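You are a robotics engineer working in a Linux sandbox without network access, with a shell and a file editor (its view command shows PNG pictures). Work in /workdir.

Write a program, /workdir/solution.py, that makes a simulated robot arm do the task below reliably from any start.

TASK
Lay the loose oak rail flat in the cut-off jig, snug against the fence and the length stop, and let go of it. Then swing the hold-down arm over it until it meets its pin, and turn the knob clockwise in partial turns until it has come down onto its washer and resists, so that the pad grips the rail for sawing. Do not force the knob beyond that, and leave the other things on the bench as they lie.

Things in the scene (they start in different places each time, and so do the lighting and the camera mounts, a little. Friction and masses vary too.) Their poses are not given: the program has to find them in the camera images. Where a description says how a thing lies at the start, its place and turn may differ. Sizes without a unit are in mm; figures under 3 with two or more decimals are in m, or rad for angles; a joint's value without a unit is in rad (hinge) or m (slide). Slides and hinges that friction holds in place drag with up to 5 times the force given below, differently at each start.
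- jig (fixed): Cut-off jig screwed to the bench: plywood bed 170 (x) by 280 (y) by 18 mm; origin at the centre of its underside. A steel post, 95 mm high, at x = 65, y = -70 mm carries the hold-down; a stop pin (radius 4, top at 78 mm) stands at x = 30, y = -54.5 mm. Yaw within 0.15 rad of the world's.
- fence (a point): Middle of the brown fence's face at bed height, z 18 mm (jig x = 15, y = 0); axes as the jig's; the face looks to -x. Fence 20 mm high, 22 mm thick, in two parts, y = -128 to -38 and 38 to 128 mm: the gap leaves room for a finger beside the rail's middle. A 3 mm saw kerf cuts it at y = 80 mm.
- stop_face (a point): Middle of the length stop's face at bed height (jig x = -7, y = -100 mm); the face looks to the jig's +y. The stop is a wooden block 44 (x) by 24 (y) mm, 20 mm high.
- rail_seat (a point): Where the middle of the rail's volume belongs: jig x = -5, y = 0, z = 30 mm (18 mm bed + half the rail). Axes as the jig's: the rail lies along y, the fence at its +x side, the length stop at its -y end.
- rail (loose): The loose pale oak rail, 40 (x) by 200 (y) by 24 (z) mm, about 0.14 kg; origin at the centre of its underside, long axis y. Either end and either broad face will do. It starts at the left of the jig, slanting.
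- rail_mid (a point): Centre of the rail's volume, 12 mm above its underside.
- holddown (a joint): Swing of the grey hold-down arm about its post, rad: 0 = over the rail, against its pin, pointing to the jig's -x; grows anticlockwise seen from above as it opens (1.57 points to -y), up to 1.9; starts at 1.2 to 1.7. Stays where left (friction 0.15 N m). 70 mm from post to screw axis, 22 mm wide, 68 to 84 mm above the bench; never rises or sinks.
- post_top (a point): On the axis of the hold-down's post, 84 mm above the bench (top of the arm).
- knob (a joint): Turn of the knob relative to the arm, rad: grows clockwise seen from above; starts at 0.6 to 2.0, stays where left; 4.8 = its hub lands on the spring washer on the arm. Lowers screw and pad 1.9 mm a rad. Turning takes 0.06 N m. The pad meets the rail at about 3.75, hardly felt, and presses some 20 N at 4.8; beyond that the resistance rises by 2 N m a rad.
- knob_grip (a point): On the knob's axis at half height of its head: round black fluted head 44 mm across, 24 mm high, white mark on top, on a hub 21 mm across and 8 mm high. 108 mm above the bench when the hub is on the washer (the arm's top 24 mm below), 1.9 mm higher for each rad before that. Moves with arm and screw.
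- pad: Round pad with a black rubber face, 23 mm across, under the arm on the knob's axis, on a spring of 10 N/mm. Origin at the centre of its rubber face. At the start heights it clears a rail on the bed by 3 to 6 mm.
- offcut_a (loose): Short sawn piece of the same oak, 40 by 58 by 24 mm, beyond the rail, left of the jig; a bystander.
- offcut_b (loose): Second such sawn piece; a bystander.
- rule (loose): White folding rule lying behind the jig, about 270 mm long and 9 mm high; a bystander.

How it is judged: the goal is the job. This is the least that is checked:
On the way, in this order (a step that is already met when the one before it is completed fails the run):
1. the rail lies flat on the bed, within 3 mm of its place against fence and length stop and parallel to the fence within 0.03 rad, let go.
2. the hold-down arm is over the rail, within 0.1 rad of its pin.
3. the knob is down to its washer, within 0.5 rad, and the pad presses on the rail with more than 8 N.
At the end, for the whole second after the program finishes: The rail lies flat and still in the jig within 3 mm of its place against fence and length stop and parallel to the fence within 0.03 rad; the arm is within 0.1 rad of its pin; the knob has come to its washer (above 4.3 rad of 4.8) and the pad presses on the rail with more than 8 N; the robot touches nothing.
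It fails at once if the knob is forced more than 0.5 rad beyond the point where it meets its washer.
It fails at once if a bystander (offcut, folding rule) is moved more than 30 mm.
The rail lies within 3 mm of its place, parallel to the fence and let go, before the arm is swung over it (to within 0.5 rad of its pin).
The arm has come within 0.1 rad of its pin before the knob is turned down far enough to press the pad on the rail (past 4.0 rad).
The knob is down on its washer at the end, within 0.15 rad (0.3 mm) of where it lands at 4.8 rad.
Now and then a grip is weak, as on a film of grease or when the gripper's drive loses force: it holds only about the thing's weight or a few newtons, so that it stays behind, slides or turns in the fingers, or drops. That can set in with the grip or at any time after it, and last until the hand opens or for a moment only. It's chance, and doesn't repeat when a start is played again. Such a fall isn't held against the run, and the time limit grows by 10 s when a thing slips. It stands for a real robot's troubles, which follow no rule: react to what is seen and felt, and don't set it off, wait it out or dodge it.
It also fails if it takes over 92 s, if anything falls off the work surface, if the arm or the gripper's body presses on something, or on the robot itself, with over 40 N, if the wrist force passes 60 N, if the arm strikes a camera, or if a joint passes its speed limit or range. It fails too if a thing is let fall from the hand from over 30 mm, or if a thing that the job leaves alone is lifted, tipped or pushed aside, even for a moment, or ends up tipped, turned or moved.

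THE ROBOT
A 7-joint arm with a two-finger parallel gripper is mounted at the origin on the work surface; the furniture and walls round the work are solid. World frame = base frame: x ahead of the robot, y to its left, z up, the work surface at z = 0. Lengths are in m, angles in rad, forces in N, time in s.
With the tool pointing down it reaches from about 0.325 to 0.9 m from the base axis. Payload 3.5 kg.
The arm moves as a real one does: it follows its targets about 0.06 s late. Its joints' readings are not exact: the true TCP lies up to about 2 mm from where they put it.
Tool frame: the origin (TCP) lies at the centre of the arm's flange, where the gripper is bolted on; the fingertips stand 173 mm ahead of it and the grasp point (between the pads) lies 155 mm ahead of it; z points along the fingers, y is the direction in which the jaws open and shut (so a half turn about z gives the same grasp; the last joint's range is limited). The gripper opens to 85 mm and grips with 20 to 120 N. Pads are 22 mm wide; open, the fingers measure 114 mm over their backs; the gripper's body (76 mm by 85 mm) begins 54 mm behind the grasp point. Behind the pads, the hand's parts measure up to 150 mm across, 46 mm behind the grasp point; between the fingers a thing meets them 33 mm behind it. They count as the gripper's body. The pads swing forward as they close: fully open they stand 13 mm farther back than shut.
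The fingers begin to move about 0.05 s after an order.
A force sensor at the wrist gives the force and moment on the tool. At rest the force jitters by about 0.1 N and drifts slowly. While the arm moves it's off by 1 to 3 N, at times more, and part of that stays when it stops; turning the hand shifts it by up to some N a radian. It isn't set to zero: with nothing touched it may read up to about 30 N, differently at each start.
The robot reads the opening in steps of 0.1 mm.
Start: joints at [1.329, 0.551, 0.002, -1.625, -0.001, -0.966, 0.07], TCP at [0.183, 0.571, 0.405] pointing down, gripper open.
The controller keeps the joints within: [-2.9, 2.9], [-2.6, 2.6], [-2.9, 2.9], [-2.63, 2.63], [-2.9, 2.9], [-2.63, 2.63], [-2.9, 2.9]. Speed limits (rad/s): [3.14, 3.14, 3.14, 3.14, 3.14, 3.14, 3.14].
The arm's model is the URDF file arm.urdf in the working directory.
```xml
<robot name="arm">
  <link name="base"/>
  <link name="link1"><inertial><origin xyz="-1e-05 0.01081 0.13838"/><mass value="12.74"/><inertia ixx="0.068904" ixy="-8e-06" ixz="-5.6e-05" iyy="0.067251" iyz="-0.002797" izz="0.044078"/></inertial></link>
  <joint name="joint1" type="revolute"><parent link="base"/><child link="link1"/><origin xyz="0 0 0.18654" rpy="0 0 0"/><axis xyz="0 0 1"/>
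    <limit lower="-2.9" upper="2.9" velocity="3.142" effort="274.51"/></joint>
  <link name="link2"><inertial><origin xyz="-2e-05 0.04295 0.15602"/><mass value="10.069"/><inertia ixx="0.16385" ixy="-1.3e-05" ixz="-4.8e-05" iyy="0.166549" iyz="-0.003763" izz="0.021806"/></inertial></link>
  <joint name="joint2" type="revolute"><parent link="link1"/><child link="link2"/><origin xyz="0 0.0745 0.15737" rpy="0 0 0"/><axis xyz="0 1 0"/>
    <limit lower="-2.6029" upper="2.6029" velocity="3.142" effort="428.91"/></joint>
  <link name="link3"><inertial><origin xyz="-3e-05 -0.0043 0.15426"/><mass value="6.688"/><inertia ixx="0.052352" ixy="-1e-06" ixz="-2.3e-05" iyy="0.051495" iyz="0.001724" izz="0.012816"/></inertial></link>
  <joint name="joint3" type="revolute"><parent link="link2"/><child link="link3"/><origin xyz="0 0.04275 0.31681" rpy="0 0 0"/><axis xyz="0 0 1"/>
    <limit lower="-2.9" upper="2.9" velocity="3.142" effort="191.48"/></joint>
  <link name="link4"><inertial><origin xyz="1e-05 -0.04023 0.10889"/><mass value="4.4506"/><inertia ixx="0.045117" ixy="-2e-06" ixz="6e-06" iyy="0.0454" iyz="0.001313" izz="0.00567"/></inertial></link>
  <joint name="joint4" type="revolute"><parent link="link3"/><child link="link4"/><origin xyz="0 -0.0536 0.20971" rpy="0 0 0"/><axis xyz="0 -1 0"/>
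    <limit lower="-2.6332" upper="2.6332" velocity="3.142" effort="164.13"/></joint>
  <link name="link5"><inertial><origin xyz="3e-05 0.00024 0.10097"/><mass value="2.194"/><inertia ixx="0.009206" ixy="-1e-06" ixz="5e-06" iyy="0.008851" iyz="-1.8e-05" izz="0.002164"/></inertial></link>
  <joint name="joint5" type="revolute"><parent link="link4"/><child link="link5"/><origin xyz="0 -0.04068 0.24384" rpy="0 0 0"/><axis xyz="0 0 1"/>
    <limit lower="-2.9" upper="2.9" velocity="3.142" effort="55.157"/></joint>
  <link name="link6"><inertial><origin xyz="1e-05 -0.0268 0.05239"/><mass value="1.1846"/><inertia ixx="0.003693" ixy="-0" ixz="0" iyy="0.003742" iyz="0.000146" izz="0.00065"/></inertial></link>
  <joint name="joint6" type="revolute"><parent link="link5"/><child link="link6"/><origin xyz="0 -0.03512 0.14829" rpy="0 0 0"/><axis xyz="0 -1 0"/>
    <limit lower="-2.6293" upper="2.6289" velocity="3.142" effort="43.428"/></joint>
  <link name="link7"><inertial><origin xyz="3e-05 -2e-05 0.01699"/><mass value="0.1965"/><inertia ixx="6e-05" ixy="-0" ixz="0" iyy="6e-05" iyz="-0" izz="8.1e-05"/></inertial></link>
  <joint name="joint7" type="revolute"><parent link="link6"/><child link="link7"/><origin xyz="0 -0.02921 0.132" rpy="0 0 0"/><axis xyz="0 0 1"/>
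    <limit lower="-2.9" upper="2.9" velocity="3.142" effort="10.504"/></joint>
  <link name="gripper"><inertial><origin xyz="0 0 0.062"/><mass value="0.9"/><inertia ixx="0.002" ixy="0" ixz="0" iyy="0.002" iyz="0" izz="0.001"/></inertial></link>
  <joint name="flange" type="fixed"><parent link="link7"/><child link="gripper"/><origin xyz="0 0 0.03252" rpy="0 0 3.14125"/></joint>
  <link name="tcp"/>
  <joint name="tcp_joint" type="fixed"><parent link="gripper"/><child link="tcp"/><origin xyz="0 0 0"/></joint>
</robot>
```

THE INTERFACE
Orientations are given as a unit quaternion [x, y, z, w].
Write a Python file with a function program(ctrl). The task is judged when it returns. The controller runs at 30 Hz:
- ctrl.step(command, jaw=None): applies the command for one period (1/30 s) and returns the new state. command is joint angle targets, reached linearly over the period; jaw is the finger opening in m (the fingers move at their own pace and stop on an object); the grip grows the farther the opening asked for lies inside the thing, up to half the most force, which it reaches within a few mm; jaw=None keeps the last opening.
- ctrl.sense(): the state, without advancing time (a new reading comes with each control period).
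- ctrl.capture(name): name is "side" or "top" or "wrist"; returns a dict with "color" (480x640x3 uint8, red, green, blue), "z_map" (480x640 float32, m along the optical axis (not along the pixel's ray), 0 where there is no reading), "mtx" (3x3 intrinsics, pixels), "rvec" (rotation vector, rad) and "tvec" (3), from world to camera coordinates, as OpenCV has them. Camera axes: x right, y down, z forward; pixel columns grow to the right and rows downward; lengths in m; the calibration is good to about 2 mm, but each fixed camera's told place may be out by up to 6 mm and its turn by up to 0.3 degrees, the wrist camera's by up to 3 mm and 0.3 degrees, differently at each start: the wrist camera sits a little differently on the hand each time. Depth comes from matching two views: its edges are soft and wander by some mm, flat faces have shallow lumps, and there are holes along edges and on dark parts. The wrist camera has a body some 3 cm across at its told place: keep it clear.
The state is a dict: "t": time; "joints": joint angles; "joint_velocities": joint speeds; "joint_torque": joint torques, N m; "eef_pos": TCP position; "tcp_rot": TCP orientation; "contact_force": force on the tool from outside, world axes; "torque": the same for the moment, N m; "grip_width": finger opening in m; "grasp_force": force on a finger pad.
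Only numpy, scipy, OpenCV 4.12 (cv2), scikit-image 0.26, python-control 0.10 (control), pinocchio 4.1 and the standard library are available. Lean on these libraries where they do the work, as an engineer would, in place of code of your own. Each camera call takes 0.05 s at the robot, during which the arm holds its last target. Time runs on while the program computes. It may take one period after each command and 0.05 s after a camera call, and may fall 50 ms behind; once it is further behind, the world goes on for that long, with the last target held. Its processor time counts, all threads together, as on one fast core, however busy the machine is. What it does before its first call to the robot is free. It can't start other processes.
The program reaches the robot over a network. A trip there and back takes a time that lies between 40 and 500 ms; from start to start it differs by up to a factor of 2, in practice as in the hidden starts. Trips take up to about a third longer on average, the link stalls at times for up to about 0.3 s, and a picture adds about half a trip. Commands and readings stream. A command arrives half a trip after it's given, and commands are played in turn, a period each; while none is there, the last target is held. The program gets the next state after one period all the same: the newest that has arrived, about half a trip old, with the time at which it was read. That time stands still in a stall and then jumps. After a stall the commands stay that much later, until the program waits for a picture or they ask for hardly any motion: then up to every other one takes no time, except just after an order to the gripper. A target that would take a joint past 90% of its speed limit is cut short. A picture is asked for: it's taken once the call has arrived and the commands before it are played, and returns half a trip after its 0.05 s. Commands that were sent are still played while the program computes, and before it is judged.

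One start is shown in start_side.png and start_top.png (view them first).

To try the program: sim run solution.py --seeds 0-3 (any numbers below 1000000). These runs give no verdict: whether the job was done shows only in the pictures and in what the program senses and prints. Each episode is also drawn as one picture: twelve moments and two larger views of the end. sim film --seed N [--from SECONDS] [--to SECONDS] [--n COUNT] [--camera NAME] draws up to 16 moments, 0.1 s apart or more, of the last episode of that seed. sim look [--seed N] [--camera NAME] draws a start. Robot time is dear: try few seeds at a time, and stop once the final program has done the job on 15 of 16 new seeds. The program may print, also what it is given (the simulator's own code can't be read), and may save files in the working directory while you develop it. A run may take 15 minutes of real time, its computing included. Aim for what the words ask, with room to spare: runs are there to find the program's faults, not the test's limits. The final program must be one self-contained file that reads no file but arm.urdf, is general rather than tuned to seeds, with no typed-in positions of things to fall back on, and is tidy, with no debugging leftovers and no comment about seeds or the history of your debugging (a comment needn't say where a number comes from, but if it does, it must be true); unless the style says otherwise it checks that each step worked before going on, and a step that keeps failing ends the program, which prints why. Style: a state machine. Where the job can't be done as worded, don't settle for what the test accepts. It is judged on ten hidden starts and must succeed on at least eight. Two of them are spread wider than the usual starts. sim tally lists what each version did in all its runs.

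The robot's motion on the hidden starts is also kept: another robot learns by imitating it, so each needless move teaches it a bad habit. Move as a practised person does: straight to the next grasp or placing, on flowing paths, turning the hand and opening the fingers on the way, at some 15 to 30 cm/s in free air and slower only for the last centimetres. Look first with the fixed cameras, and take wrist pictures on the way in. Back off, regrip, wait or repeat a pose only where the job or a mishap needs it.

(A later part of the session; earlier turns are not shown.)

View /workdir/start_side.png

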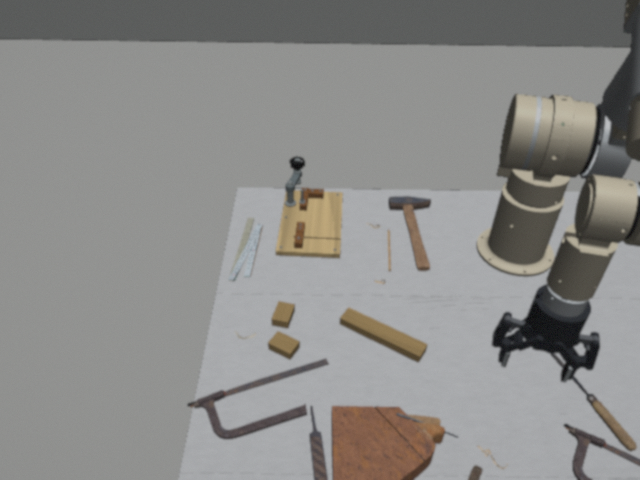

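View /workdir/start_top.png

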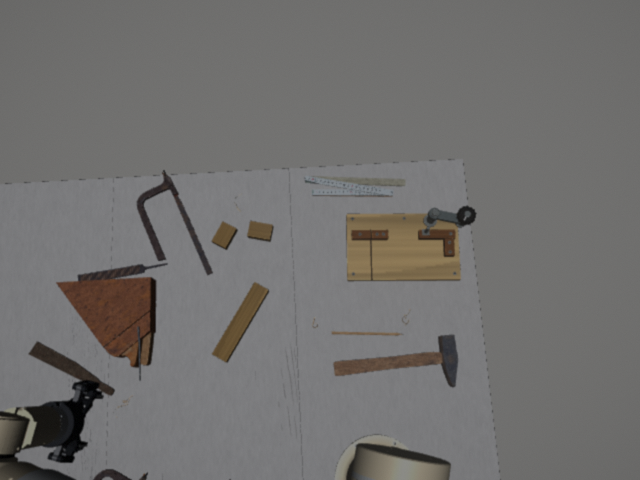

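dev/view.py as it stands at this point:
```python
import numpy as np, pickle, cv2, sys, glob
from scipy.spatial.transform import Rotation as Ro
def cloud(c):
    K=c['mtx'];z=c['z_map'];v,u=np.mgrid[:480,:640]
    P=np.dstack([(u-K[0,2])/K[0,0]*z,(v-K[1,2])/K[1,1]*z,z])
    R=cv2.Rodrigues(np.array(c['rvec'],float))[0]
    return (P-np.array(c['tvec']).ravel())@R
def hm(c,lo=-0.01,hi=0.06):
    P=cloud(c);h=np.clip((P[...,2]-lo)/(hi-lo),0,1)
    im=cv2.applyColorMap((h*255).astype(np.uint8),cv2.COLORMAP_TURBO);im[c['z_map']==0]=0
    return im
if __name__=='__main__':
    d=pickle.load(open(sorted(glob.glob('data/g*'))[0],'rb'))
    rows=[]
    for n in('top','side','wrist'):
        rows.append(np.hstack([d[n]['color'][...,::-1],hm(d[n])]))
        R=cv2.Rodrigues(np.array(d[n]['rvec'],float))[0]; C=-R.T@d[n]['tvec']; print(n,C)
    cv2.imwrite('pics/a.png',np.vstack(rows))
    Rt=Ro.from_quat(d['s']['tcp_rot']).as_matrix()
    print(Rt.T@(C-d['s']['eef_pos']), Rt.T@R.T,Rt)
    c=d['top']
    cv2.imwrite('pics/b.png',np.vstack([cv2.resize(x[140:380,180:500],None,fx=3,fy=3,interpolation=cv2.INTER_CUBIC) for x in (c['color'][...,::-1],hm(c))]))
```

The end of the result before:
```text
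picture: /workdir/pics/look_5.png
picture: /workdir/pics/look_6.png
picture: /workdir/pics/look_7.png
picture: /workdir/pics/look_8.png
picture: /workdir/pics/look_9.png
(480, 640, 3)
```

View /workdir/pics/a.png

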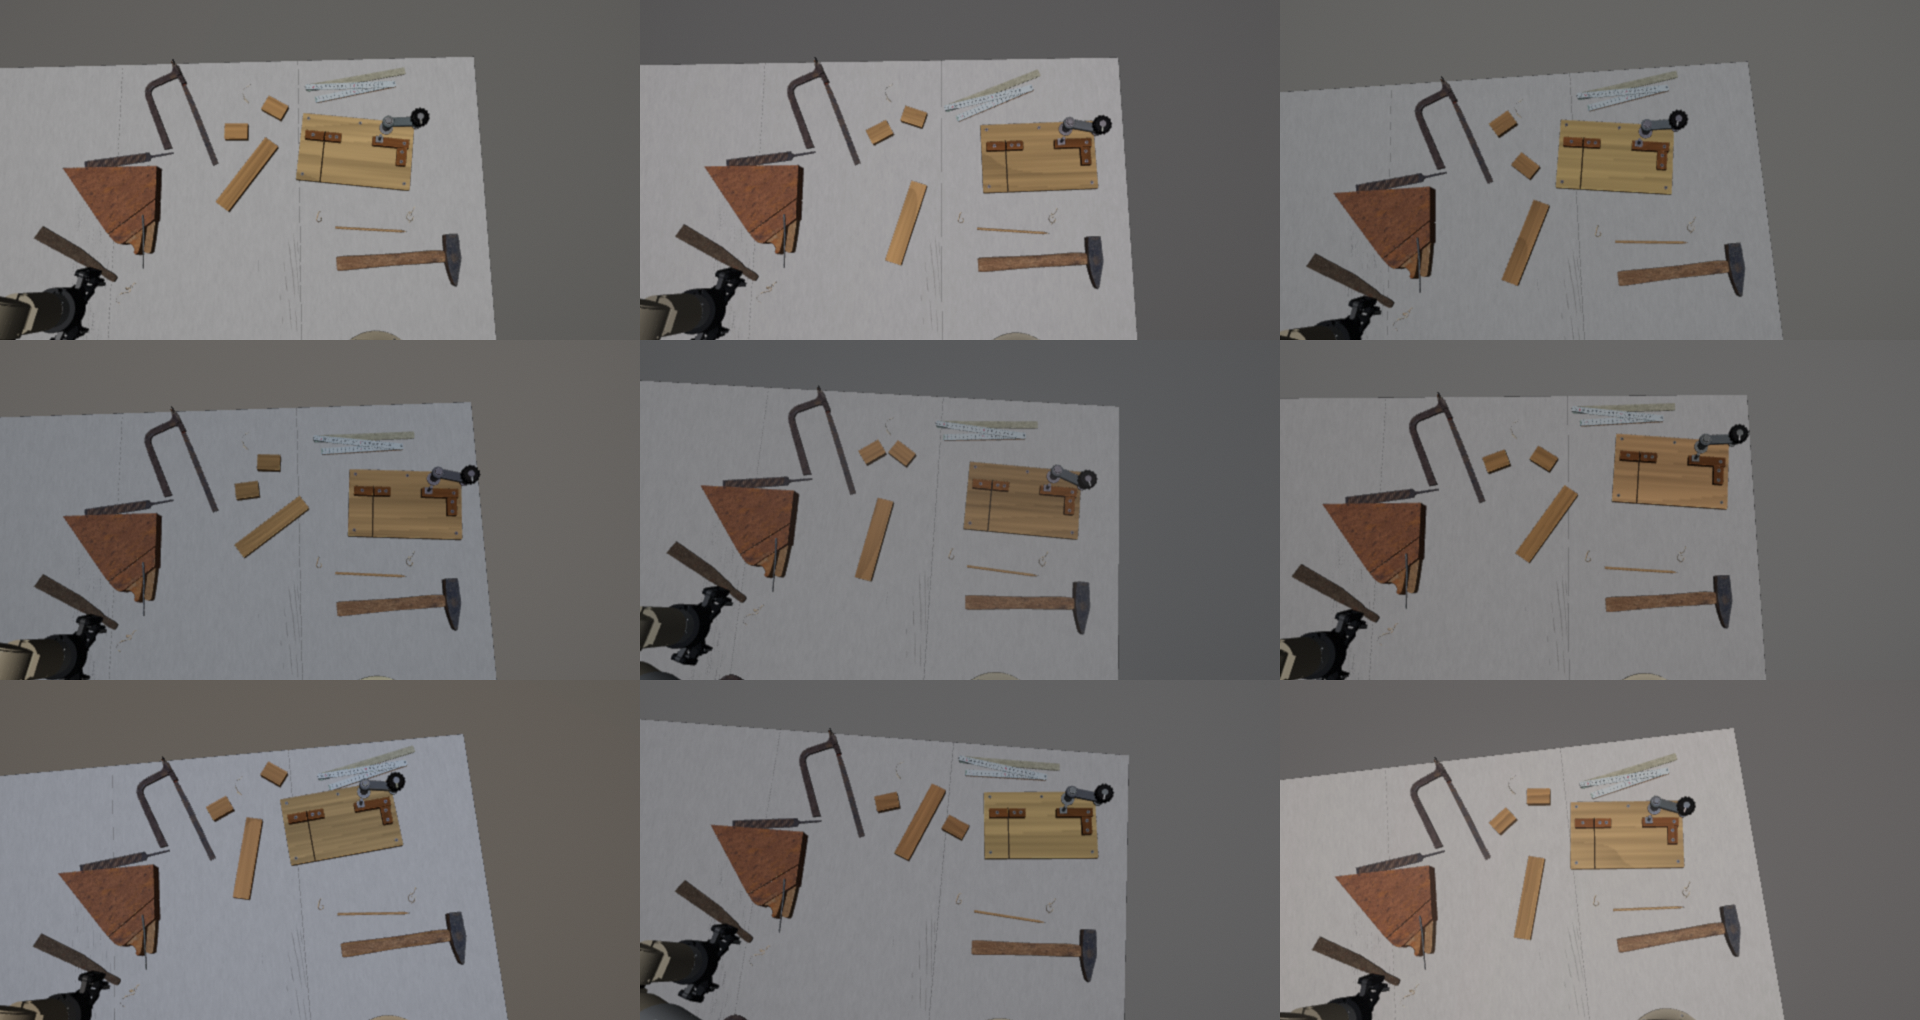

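```bash
cd /workdir; cat > dev/lib.py <<'E'
import numpy as np, cv2, pinocchio as pin
from scipy.spatial.transform import Rotation as Ro
DT=1/30
def cloud(c,st=1):
    K=c['mtx'];z=c['z_map'][::st,::st];v,u=np.mgrid[:480:st,:640:st]
    P=np.dstack([(u-K[0,2])/K[0,0]*z,(v-K[1,2])/K[1,1]*z,z])
    R=cv2.Rodrigues(np.array(c['rvec'],float))[0]
    return ((P-np.array(c['tvec']).ravel())@R)[z>0]
CELL=.004; O=np.array([.2,-.45]); N=(190,270)
def grid(P):
    ij=np.round((P[:,:2]-O)/CELL).astype(int)
    ok=(ij>=0).all(1)&(ij<N).all(1)&(P[:,2]>-.03)&(P[:,2]<.14)
    k=ij[ok,0]*N[1]+ij[ok,1]
    n=np.bincount(k,minlength=N[0]*N[1]);s=np.bincount(k,P[ok,2],N[0]*N[1])
    return (s/np.maximum(n,1)).reshape(N).astype(np.float32)
def match(H,f,yaws,r):
    n=int(r/CELL);a,b=np.mgrid[-n:n+1,-n:n+1]*CELL;best=(-1e9,)
    for y in yaws:
        T=f(np.cos(y)*a+np.sin(y)*b,-np.sin(y)*a+np.cos(y)*b).astype(np.float32)
        S=cv2.filter2D(H,-1,T,borderType=cv2.BORDER_CONSTANT)/T[T>0].sum()
        i=np.unravel_index(S.argmax(),S.shape)
        if S[i]>best[0]: best=(S[i],O+np.array(i)*CELL,y)
    return best
def box(hx,hy,m):
    return lambda x,y: 2.*((abs(x)<hx)&(abs(y)<hy))-1.*((abs(x)<hx+m)&(abs(y)<hy+m))
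def coarse(c):
    P=cloud(c); b=P[(abs(P[:,2])<.012)&(P[:,0]>.2)][::20]
    for t in(.012,.005,.004):
        A=np.c_[b[:,:2],np.ones(len(b))];w=np.linalg.lstsq(A,b[:,2],rcond=None)[0];b=b[abs(A@w-b[:,2])<t]
    P[:,2]-=P[:,:2]@w[:2]+w[2]
    H=grid(P)
    M=((H>.011)&(H<.045)).astype(np.float32)
    return w,match(M,box(.085,.14,.015),np.arange(-.3,.31,.02),.19),match(((H>.015)&(H<.035)).astype(np.float32),box(.02,.1,.012),np.arange(0,np.pi,.05),.12)
model=pin.buildModelFromUrdf('arm.urdf');data=model.createData();F=model.getFrameId('tcp')
def ik(q,p,R):
    q=q.copy()
    for _ in range(3):
        J=pin.computeFrameJacobian(model,data,q,F,pin.LOCAL_WORLD_ALIGNED);pin.framesForwardKinematics(model,data,q);T=data.oMf[F]
        e=np.r_[p-R[:,2]*.155-T.translation,pin.log3(R@T.rotation.T),-q[2]]
        q+=np.linalg.solve(np.vstack([J,np.eye(7)[2]]),e)
    return q
def down(y): return Ro.from_euler('z',y).as_matrix()@np.diag([1.,-1,-1])
E
cat > dev/probe.py <<'E'
import sys,os,pickle; sys.path.insert(0,'/workdir/dev')
from lib import *
def program(ctrl):
    L=[];pics=[]
    s=ctrl.sense();q=np.array([1.329,0.551,0.002,-1.625,-0.001,-0.966,0.07])
    pics.append(ctrl.capture('top'));pics.append(ctrl.capture('wrist'))
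    w,j,r=coarse(pics[0]);print(w,j,r)
    pin.framesForwardKinematics(model,data,q);T=data.oMf[F];p=T.translation+T.rotation[:,2]*.155;y=np.arctan2(T.rotation[1,0],T.rotation[0,0])
    def go(p1,y1,T,jaw=None,hold=15):
        nonlocal p,y,q
        n=int(T*30)
        for i in range(1,n+hold+1):
            u=min(i/n,1);u=u**3*(10-15*u+6*u*u)
            q=ik(q,p+(p1-p)*u,down(y+(y1-y)*u));s=ctrl.step(q,jaw);L.append((q.copy(),s))
        p,y=np.array(p1),y1
        pics.append(ctrl.capture('wrist'))
    J=lambda x,yy,z:np.r_[j[1],0]+Ro.from_euler('z',j[2]).apply([x,yy,z])
    go(np.r_[r[1],.15],r[2]+np.pi/2,2.,.065)
    go(J(-.03,.02,.17),j[2]+np.pi/2,1.6,.04)
    go(J(.06,-.14,.20),j[2]+np.pi/2,1.2,.065)
    go(J(-.005,-.07,.20),j[2],1.5,.044)
    go(J(-.005,-.07,.20),j[2]-2.2,2.,0.0)
    pickle.dump((L,pics),open('/workdir/data/p%d.pkl'%os.getpid(),'wb'))
E
python - <<'E'
import sys;sys.path.insert(0,'dev')
from lib import *;import pickle,glob,time
for f in glob.glob('data/g*'):
    d=pickle.load(open(f,'rb'));t=time.time();print(coarse(d['top']),time.time()-t)
E
sim run dev/probe.py --seeds 2-4
```

```text
(array([-2.26355845e-04,  3.64997810e-05, -2.10222002e-04]), (np.float32(0.8927731), array([ 0.54 , -0.106]), np.float64(-0.13999999999999985)), (np.float32(0.91417164), array([0.436, 0.246]), np.float64(1.4000000000000001))) 0.27715539932250977
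(array([-0.00116174,  0.00382652, -0.00378494]), (np.float32(0.8804165), array([ 0.524, -0.006]), np.float64(0.12000000000000038)), (np.float32(0.8926441), array([0.472, 0.318]), np.float64(1.0))) 0.26969170570373535
seed 2: ran (13.12 s, 0.21 s of it while the program computed)
  peaks (forces smoothed over 0.04 s; joint_speed as a share of its limit): {'wrist_N': 0.99, 'joint_speed': 0.68}
  printed:
    [0.00143796 0.00145183 0.00628091] (np.float32(0.90588236), array([0.532, 0.034]), np.float64(-0.13999999999999985)) (np.float32(0.8962076), array([0.48 , 0.302]), np.float64(0.9))
seed 3: ran (13.14 s, 0.21 s of it while the program computed)
  peaks (forces smoothed over 0.04 s; joint_speed as a share of its limit): {'wrist_N': 1.01, 'joint_speed': 0.66}
  printed:
    [-0.00137907 -0.00398582  0.00455181] (np.float32(0.8887015), array([ 0.516, -0.074]), np.float64(0.020000000000000295)) (np.float32(0.90060854), array([0.36, 0.25]), np.float64(1.25))
seed 4: ran (13.15 s, 0.23 s of it while the program computed)
  peaks (forces smoothed over 0.04 s; joint_speed as a share of its limit): {'wrist_N': 5.0, 'joint_speed': 0.68}
  printed:
    [-0.00165264  0.00101392 -0.00580247] (np.float32(0.9089076), array([0.544, 0.074]), np.float64(-0.13999999999999985)) (np.float32(0.8842315), array([0.348, 0.302]), np.float64(1.1500000000000001))
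seed 2 drawn, picture: /workdir/pics/film_5_2.png
seed 3 drawn, picture: /workdir/pics/film_5_3.png
seed 4 drawn, picture: /workdir/pics/film_5_4.png
3 run
```

```bash
cd /workdir; cat > dev/an1.py <<'E'
import sys;sys.path.insert(0,'dev')
from lib import *;from view import hm;import pickle,glob
np.set_printoptions(precision=4,suppress=True,linewidth=160)
rows=[];G=[];E=[]
for f in sorted(glob.glob('data/p*')):
    L,pics=pickle.load(open(f,'rb'))
    rows.append(np.hstack([p['color'][...,::-1] for p in pics[2:5]]))
    Q=np.array([l[0] for l in L]);M=np.array([l[1]['joints'] for l in L])
    ends=[i for i in range(1,len(L)) if np.abs(Q[i]-Q[i-10]).max()<1e-6 and (i==len(L)-1 or np.abs(Q[i+1]-Q[i]).max()>1e-7)]
    for i in ends:
        g=pin.computeGeneralizedGravity(model,data,M[i]).copy();G.append(g);E.append(Q[i]-M[i]);s=L[i][1]
        print(i,Q[i],(Q[i]-M[i])*1e3,g,s['contact_force'],s['torque'],s['grip_width'],sep='\n   ') if f==sorted(glob.glob('data/p*'))[0] else 0
    for j in(0,6):
        print('lag',j,np.argmin([np.abs(M[k:,j]-Q[:len(Q)-k,j]).mean() for k in range(20)]))
G=np.array(G);E=np.array(E);k=(G*G).sum(0)/(G*E).sum(0);print(k);print((E-G/k)*1e3)
cv2.imwrite('pics/a.png',np.vstack(rows))
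cv2.imwrite('pics/b.png',np.vstack([np.hstack([p['color'][...,::-1] for p in pics[4:7]]),np.hstack([hm(p,0,.2) for p in pics[4:7]])]))
E
python dev/an1.py; python -c "import matplotlib"
```

View /workdir/pics/a.png

View /workdir/pics/b.png

```text
74
   [ 0.6346  0.6334  0.     -1.8037  0.     -0.7045 -1.8359]
   [ 0.0262 -0.0635 -0.1691  0.1074 -0.0351 -0.0268  0.0655]
   [ -0.     -68.2682  -5.8721  13.5643  -0.9104  -0.0005   0.    ]
   [ -0.7218  -4.6758 -21.7583]
   [-0.2005  0.2406 -0.0504]
   0.064998
137
   [ 0.1958  0.5284  0.     -1.9504 -0.     -0.6628 -1.2347]
   [-0.1894  0.2444  0.1517  0.072  -0.0028 -0.0904 -0.0703]
   [  0.     -59.4613  -5.0026  12.8939  -0.8657   0.0007  -0.    ]
   [ -0.477   -5.5723 -21.8402]
   [ 0.1111  0.3455 -0.0713]
   0.04002
188
   [-0.1241  0.5853  0.     -1.7216 -0.     -0.8347 -1.5545]
   [-0.3425 -0.1037 -0.4672  0.3313 -0.3008  0.1404  0.0699]
   [ -0.     -66.5811  -5.4771  15.5173  -1.0409  -0.0017   0.    ]
   [ -0.6953  -5.4164 -21.9022]
   [ 0.1123  0.3475 -0.0881]
   0.064998
248
   [ 0.013   0.4953  0.     -1.8989 -0.     -0.7473  0.1534]
   [-0.5256  0.1881  0.1664 -0.1405 -0.2262  0.102   0.0064]
   [ -0.     -58.1527  -4.7169  14.2441  -0.9561   0.0005  -0.    ]
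   [ -1.3479  -6.2242 -21.7996]
   [ 0.3752 -0.0605  0.0107]
   0.044022
323
   [ 0.013   0.4953  0.     -1.8989  0.     -0.7473  2.3534]
   [-0.0207  0.0048  0.1882 -0.0092  0.0186  0.0348 -0.0859]
   [  0.     -58.1622  -4.7189  14.2389  -0.9561  -0.0002  -0.    ]
   [ -1.7586  -4.8329 -21.4598]
   [-0.2098 -0.2065  0.075 ]
   0.0
lag 0 3
lag 6 3
lag 0 3
lag 6 3
lag 0 3
lag 6 3
[     -0.     -798006.6623  365417.4895  142853.2736   65398.9149     -21.7504       0.0011]
[[-0.0065 -0.149  -0.153   0.0124 -0.0211 -0.0489  0.0653]
 [-0.1514  0.1699  0.1654 -0.0183  0.0105 -0.0599 -0.0553]
 [-0.3681 -0.1872 -0.4522  0.2227 -0.2849  0.0601  0.0557]
 [-0.5271  0.1152  0.1793 -0.2402 -0.2115  0.124   0.0082]
 [-0.0117 -0.0681  0.2011 -0.1088  0.0332  0.0273 -0.0859]
 [-0.1349  0.0225 -0.068  -0.1221  0.0932  0.0178  0.0617]
 [-0.2775  0.1114  0.5416  0.122  -0.2728 -0.0752 -0.0438]
 [-0.081  -0.0407 -0.5272  0.1976 -0.1135  0.1158  0.046 ]
 [-0.1954  0.244   0.381  -0.2927  0.2057  0.1967  0.0278]
 [-0.2977 -0.0663  0.2173 -0.1213  0.2135 -0.0166 -0.0846]
 [-0.1042  0.0099 -0.1268 -0.1224  0.0663  0.0391  0.0631]
 [-1.1638  0.2189 -0.3778  0.4451 -0.3076 -0.0776 -0.0687]
 [-0.3484 -0.3428  0.2083  0.3019  0.2227  0.0299  0.0186]
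 [-0.5908  0.1286  0.0901 -0.2412  0.2996  0.1311  0.0252]
 [ 0.0196 -0.0699 -0.0784 -0.1163  0.058   0.0098 -0.0843]]
```

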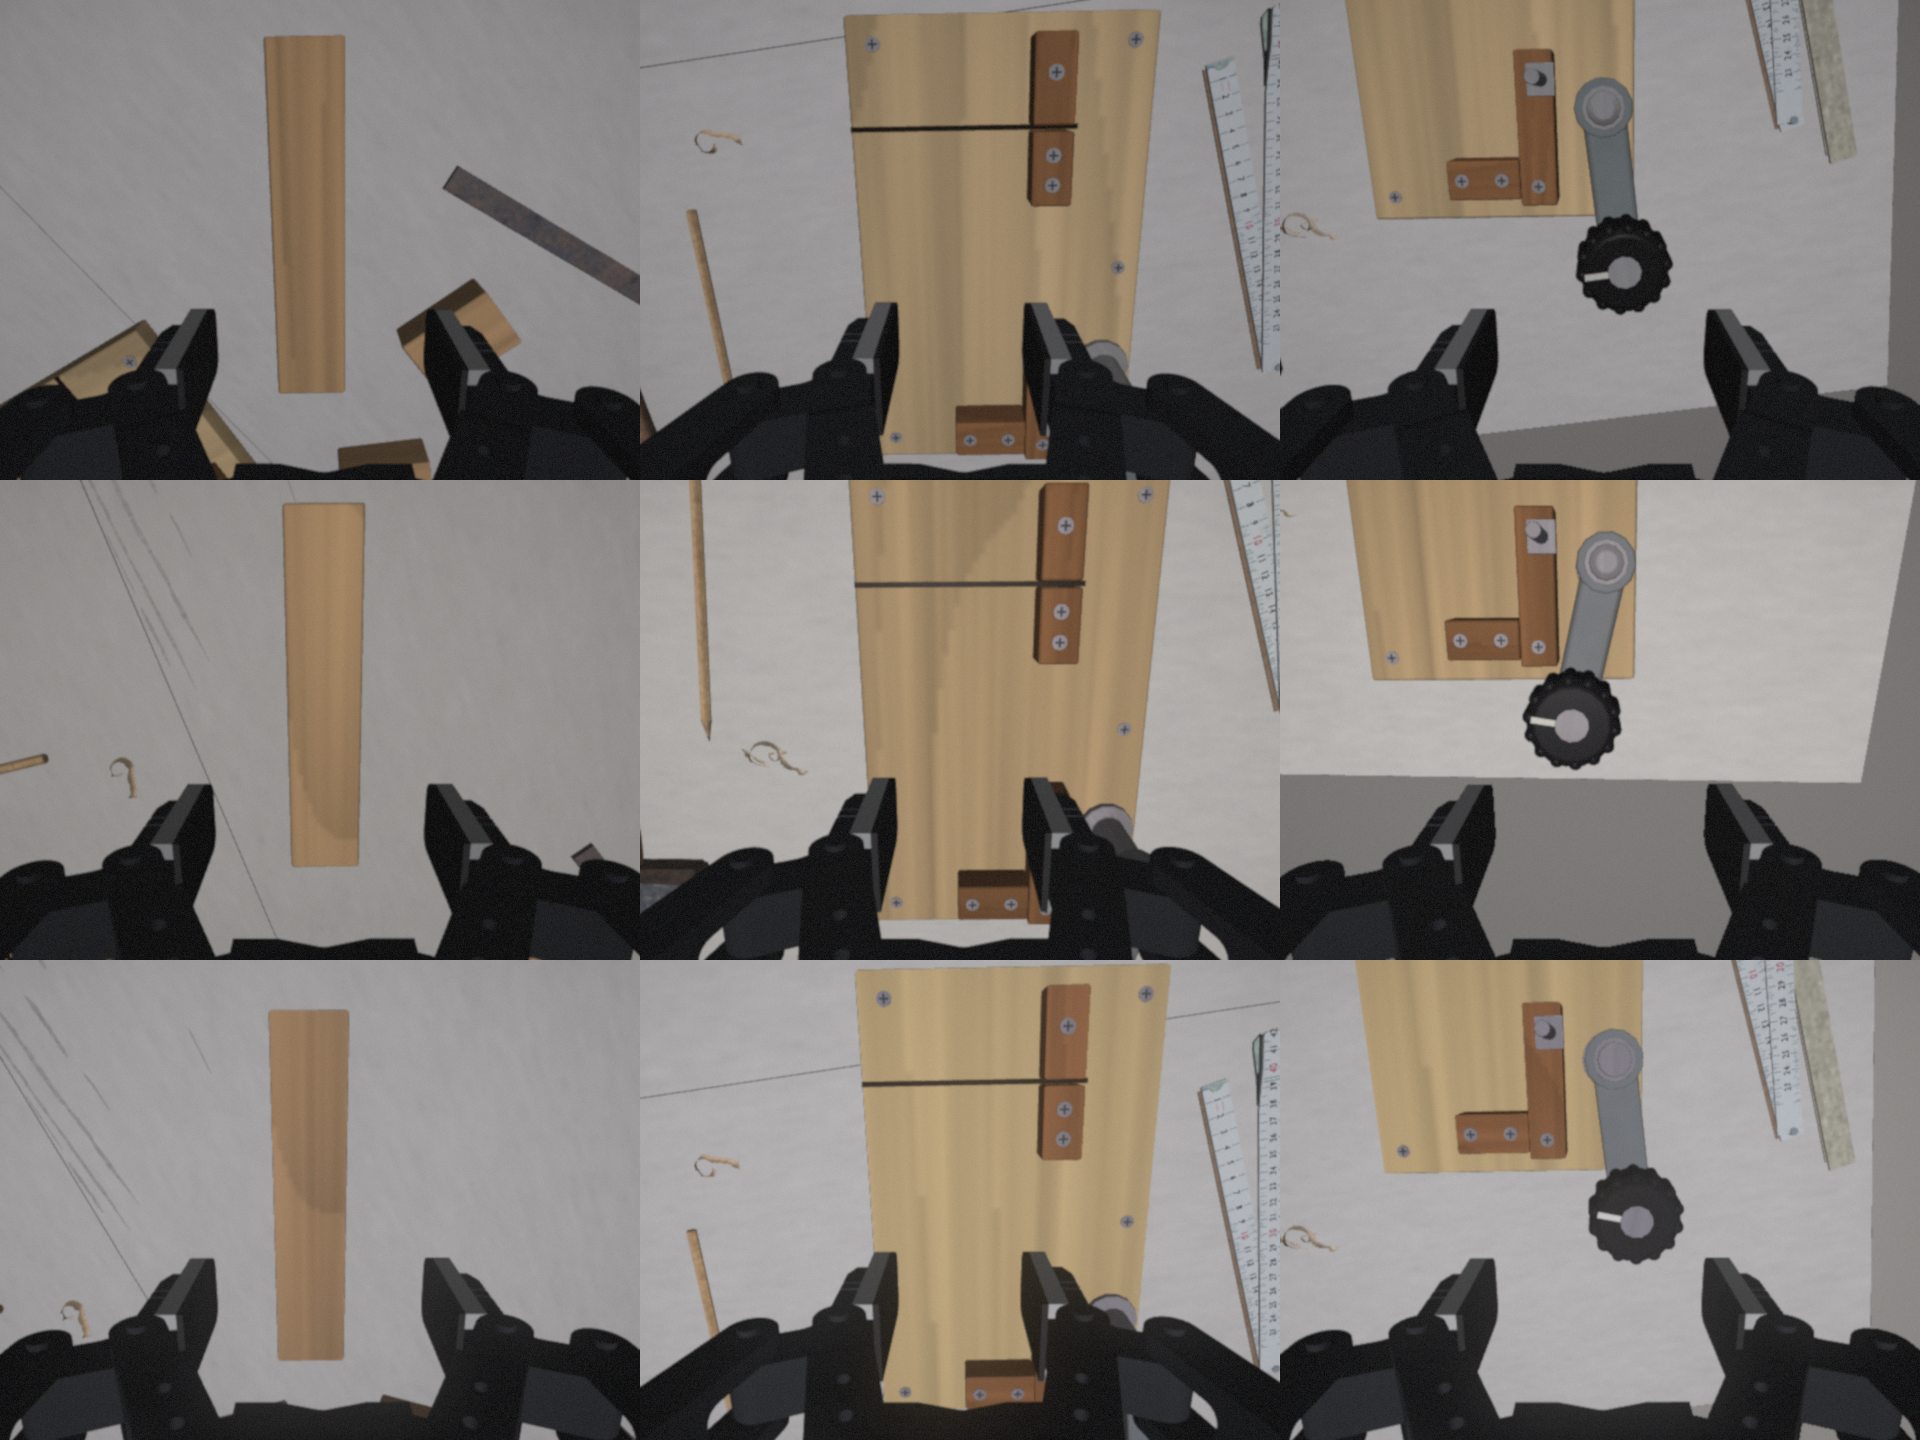

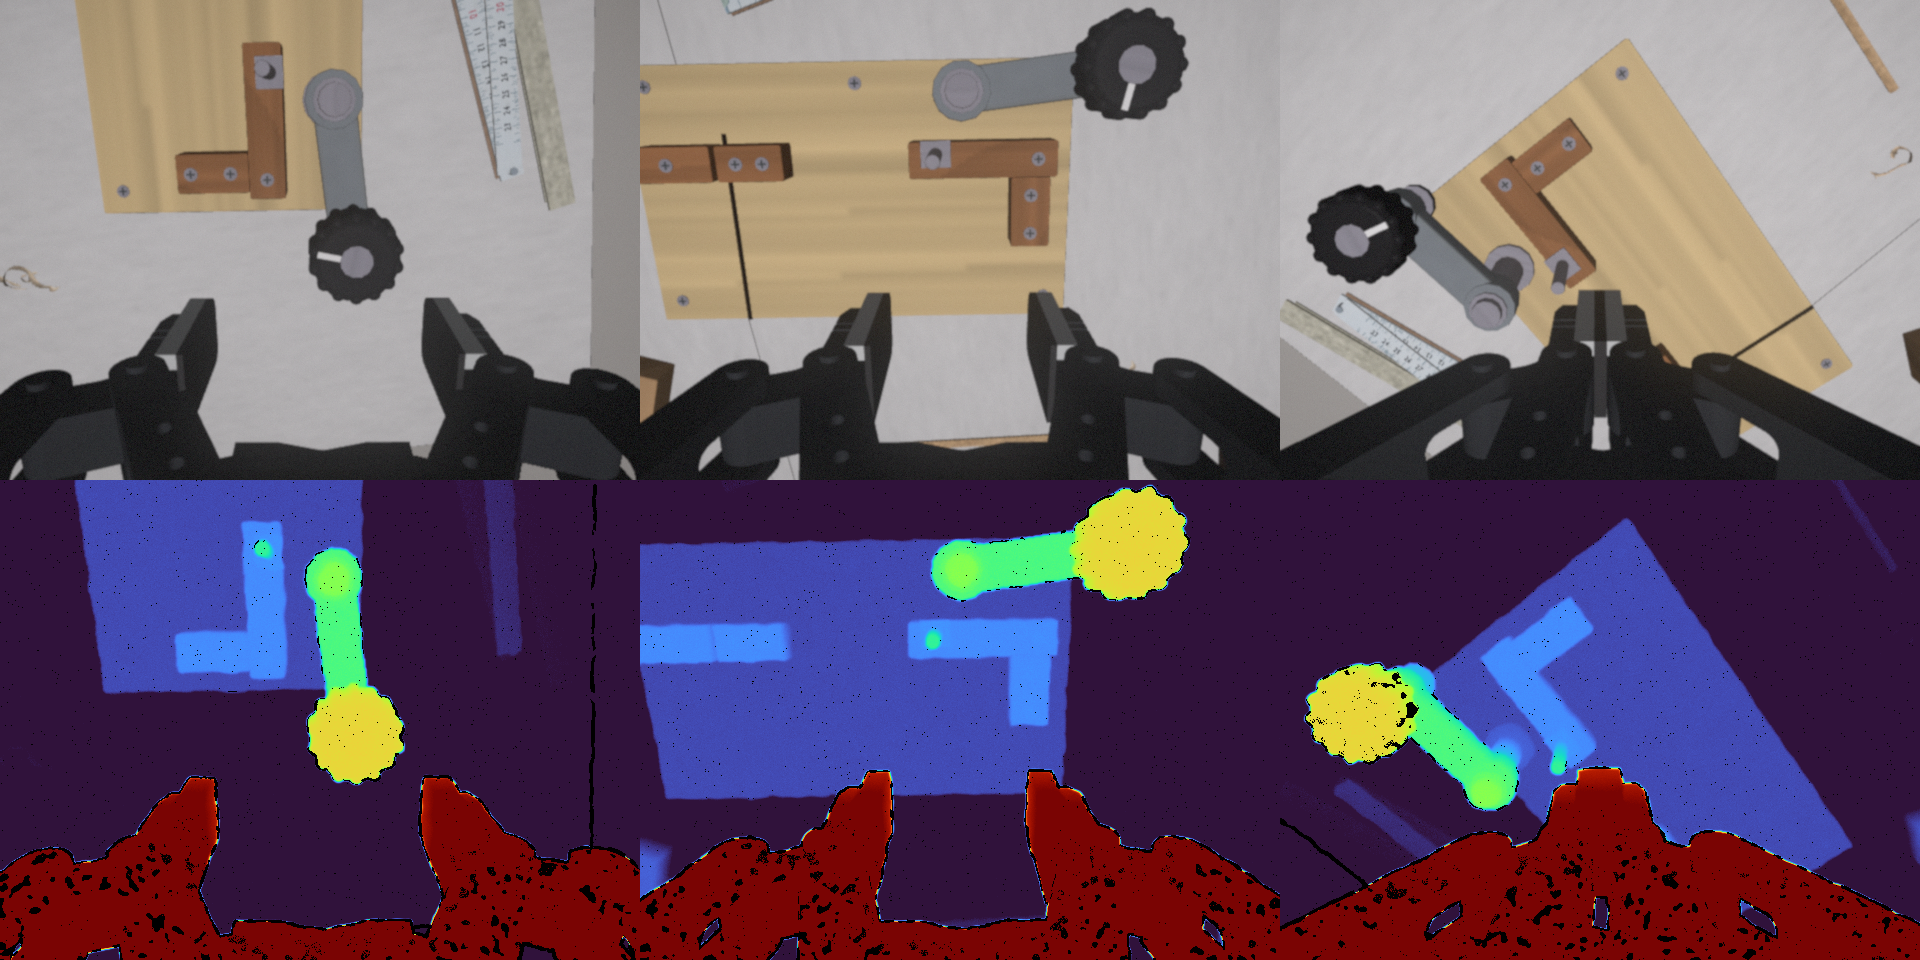

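```bash
cd /workdir; cat > dev/an2.py <<'E'
import sys;sys.path.insert(0,'dev')
from lib import *;from view import hm,cloud as cl;import pickle,glob
import matplotlib.pyplot as plt
np.set_printoptions(precision=4,suppress=True,linewidth=160)
fig,ax=plt.subplots(5,3,figsize=(18,12));crops=[]
for n,f in enumerate(sorted(glob.glob('data/p*'))):
    L,pics=pickle.load(open(f,'rb'))
    Q=np.array([l[0] for l in L]);g=lambda k:np.array([l[1][k] for l in L]);M=g('joints');t=g('t')
    ax[0,n].plot(g('contact_force')-g('contact_force')[0]);ax[1,n].plot(g('torque')-g('torque')[0]);ax[2,n].plot(np.diff(t));ax[3,n].plot((M[3:]-Q[:-3])[:,:6]);ax[4,n].plot(g('grip_width'));ax[4,n].plot(g('grasp_force')/1000)
    ends=[74,137,188,248,323]
    for i,p in zip(ends,pics[2:]):
        s=L[i][1];Rt=Ro.from_quat(s['tcp_rot']).as_matrix();P=cl(p);ok=p['z_map']>0
        T=(P-s['eef_pos'])@Rt;w=s['grip_width']
        out=[]
        for sg in(1,-1):
            m=ok&(T[...,2]>.14)&(T[...,2]<.16)&(abs(sg*T[...,1]-w/2-.004)<.005)&(T[...,0]>.004)&(T[...,0]<.02)
            out.append(np.median(T[m],0)*1e3)
        b=P[ok&(abs(P[...,2])<.008)];A=np.c_[b[:,:2]-s['eef_pos'][:2],np.ones(len(b))]
        print(n,w,out,np.linalg.lstsq(A,b[:,2],rcond=None)[0]*1e3)
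    crops.append(cv2.resize((255*(pics[2]['color'][280:420,140:500,::-1]/255)**.5).astype(np.uint8),None,fx=3.5,fy=3.5,interpolation=cv2.INTER_CUBIC))
plt.tight_layout();plt.savefig('pics/a.png');cv2.imwrite('pics/b.png',np.vstack(crops))
E
python dev/an2.py
```

View /workdir/pics/a.png

View /workdir/pics/b.png

```text
0 0.064998 [array([  8.5221,  36.155 , 148.2288]), array([  9.0097, -34.9768, 148.7726])] [ 2.1949 -0.818  -0.5024]
0 0.04002 [array([  8.7425,  23.6572, 148.913 ]), array([  8.8498, -22.7311, 149.3752])] [ 3.7311 -2.312   0.036 ]
0 0.064998 [array([  8.6057,  35.8501, 148.1663]), array([  9.073 , -35.1884, 148.7233])] [ 1.1766  1.1764 -0.4505]
0 0.044022 [array([  8.6691,  25.7937, 148.5368]), array([  8.8412, -24.7639, 148.3322])] [-4.453  -2.837  -0.4193]
0 0.0 [array([  8.8435,   3.8336, 149.0854]), array([  8.713 ,  -3.5825, 149.4327])] [-2.8125  3.1565 -0.3301]
1 0.064998 [array([ 11.0893,  34.5549, 148.3561]), array([ 11.0401, -33.5502, 148.2343])] [-0.2478 -4.8654  1.6476]
1 0.04002 [array([ 11.2212,  23.0982, 149.2518]), array([ 11.4248, -22.5036, 148.8108])] [-3.2028 -0.1918  1.7899]
1 0.064998 [array([ 11.0834,  34.9212, 149.1271]), array([ 11.1537, -33.6876, 148.0871])] [-4.7185 -1.8765  1.2114]
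1 0.044022 [array([ 11.1445,  24.7283, 148.8802]), array([ 11.2931, -24.1791, 148.2562])] [-5.5081  1.5094  1.447 ]
1 0.0 [array([ 11.3321,   3.7447, 148.4273]), array([ 11.1419,  -3.5019, 148.735 ])] [-0.3151  1.146   1.4407]
2 0.064998 [array([ 11.6179,  34.2369, 148.8858]), array([ 11.3686, -33.6818, 149.0374])] [ 0.9535 -4.4083 -2.065 ]
2 0.04002 [array([ 11.3801,  22.9764, 149.0237]), array([ 11.162 , -21.8687, 149.119 ])] [ 2.8416 -9.6448 -1.3183]
2 0.064998 [array([ 11.5703,  34.1113, 148.8244]), array([ 11.4194, -33.6864, 148.9455])] [-0.1014  1.8003 -1.8003]
2 0.044022 [array([ 11.6394,  24.4708, 148.6997]), array([ 11.4   , -23.7495, 149.0739])] [-5.3957  0.6435 -2.0929]
2 0.0 [array([ 11.7983,   3.6998, 149.5048]), array([ 11.6678,  -3.5482, 150.366 ])] [ 3.7004  2.8306 -1.821 ]
```

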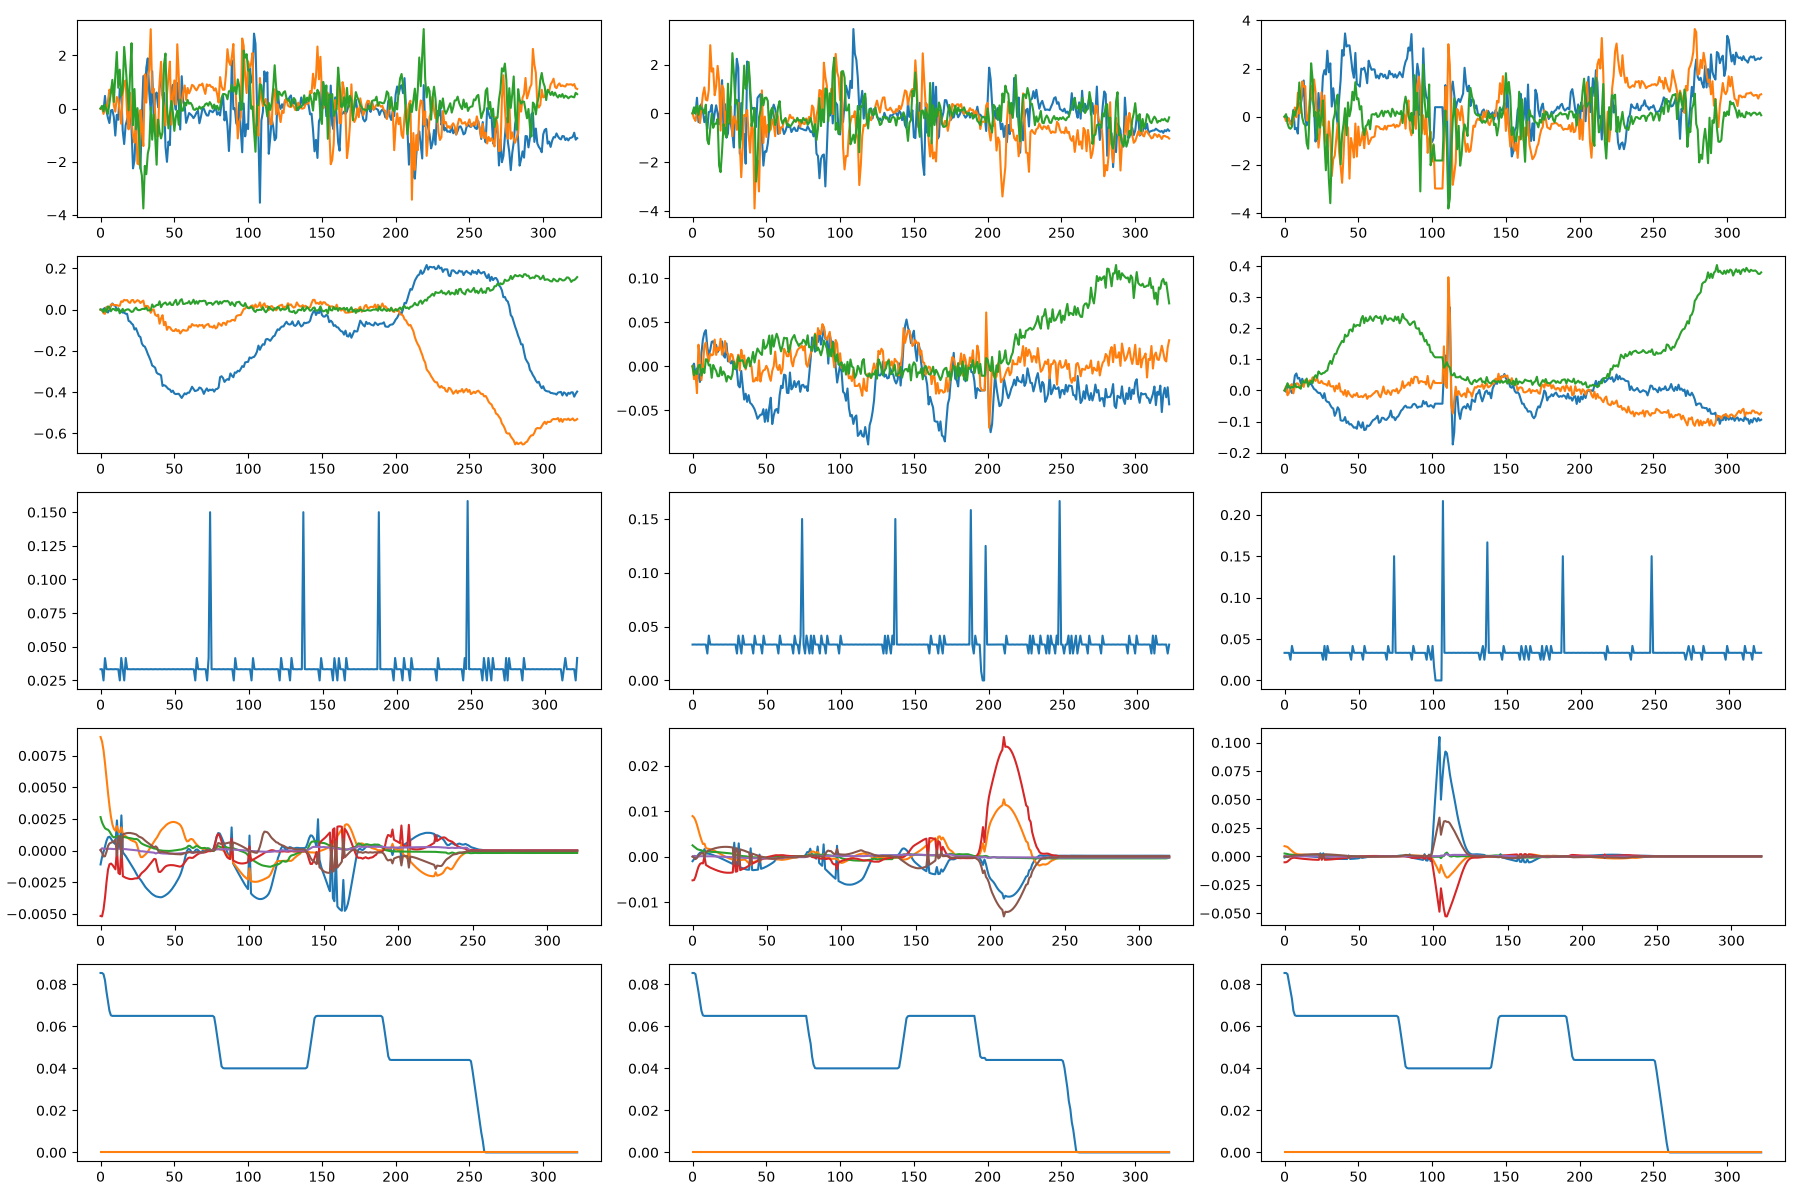

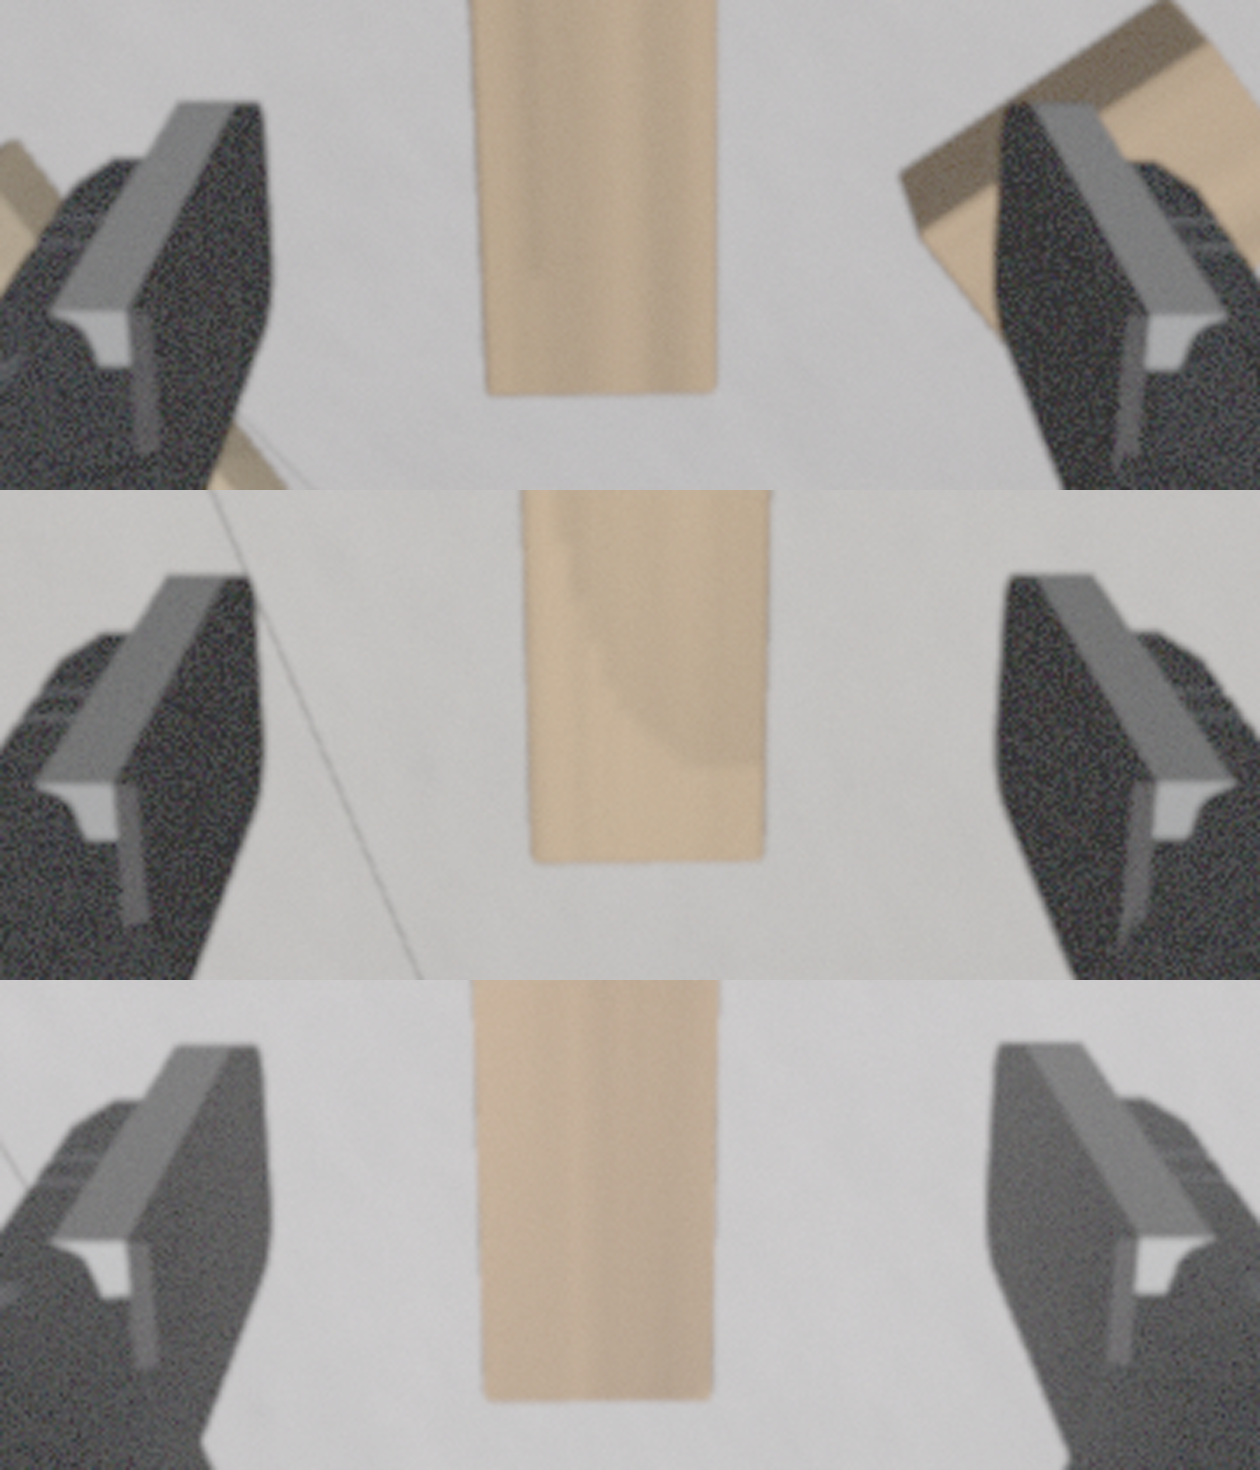

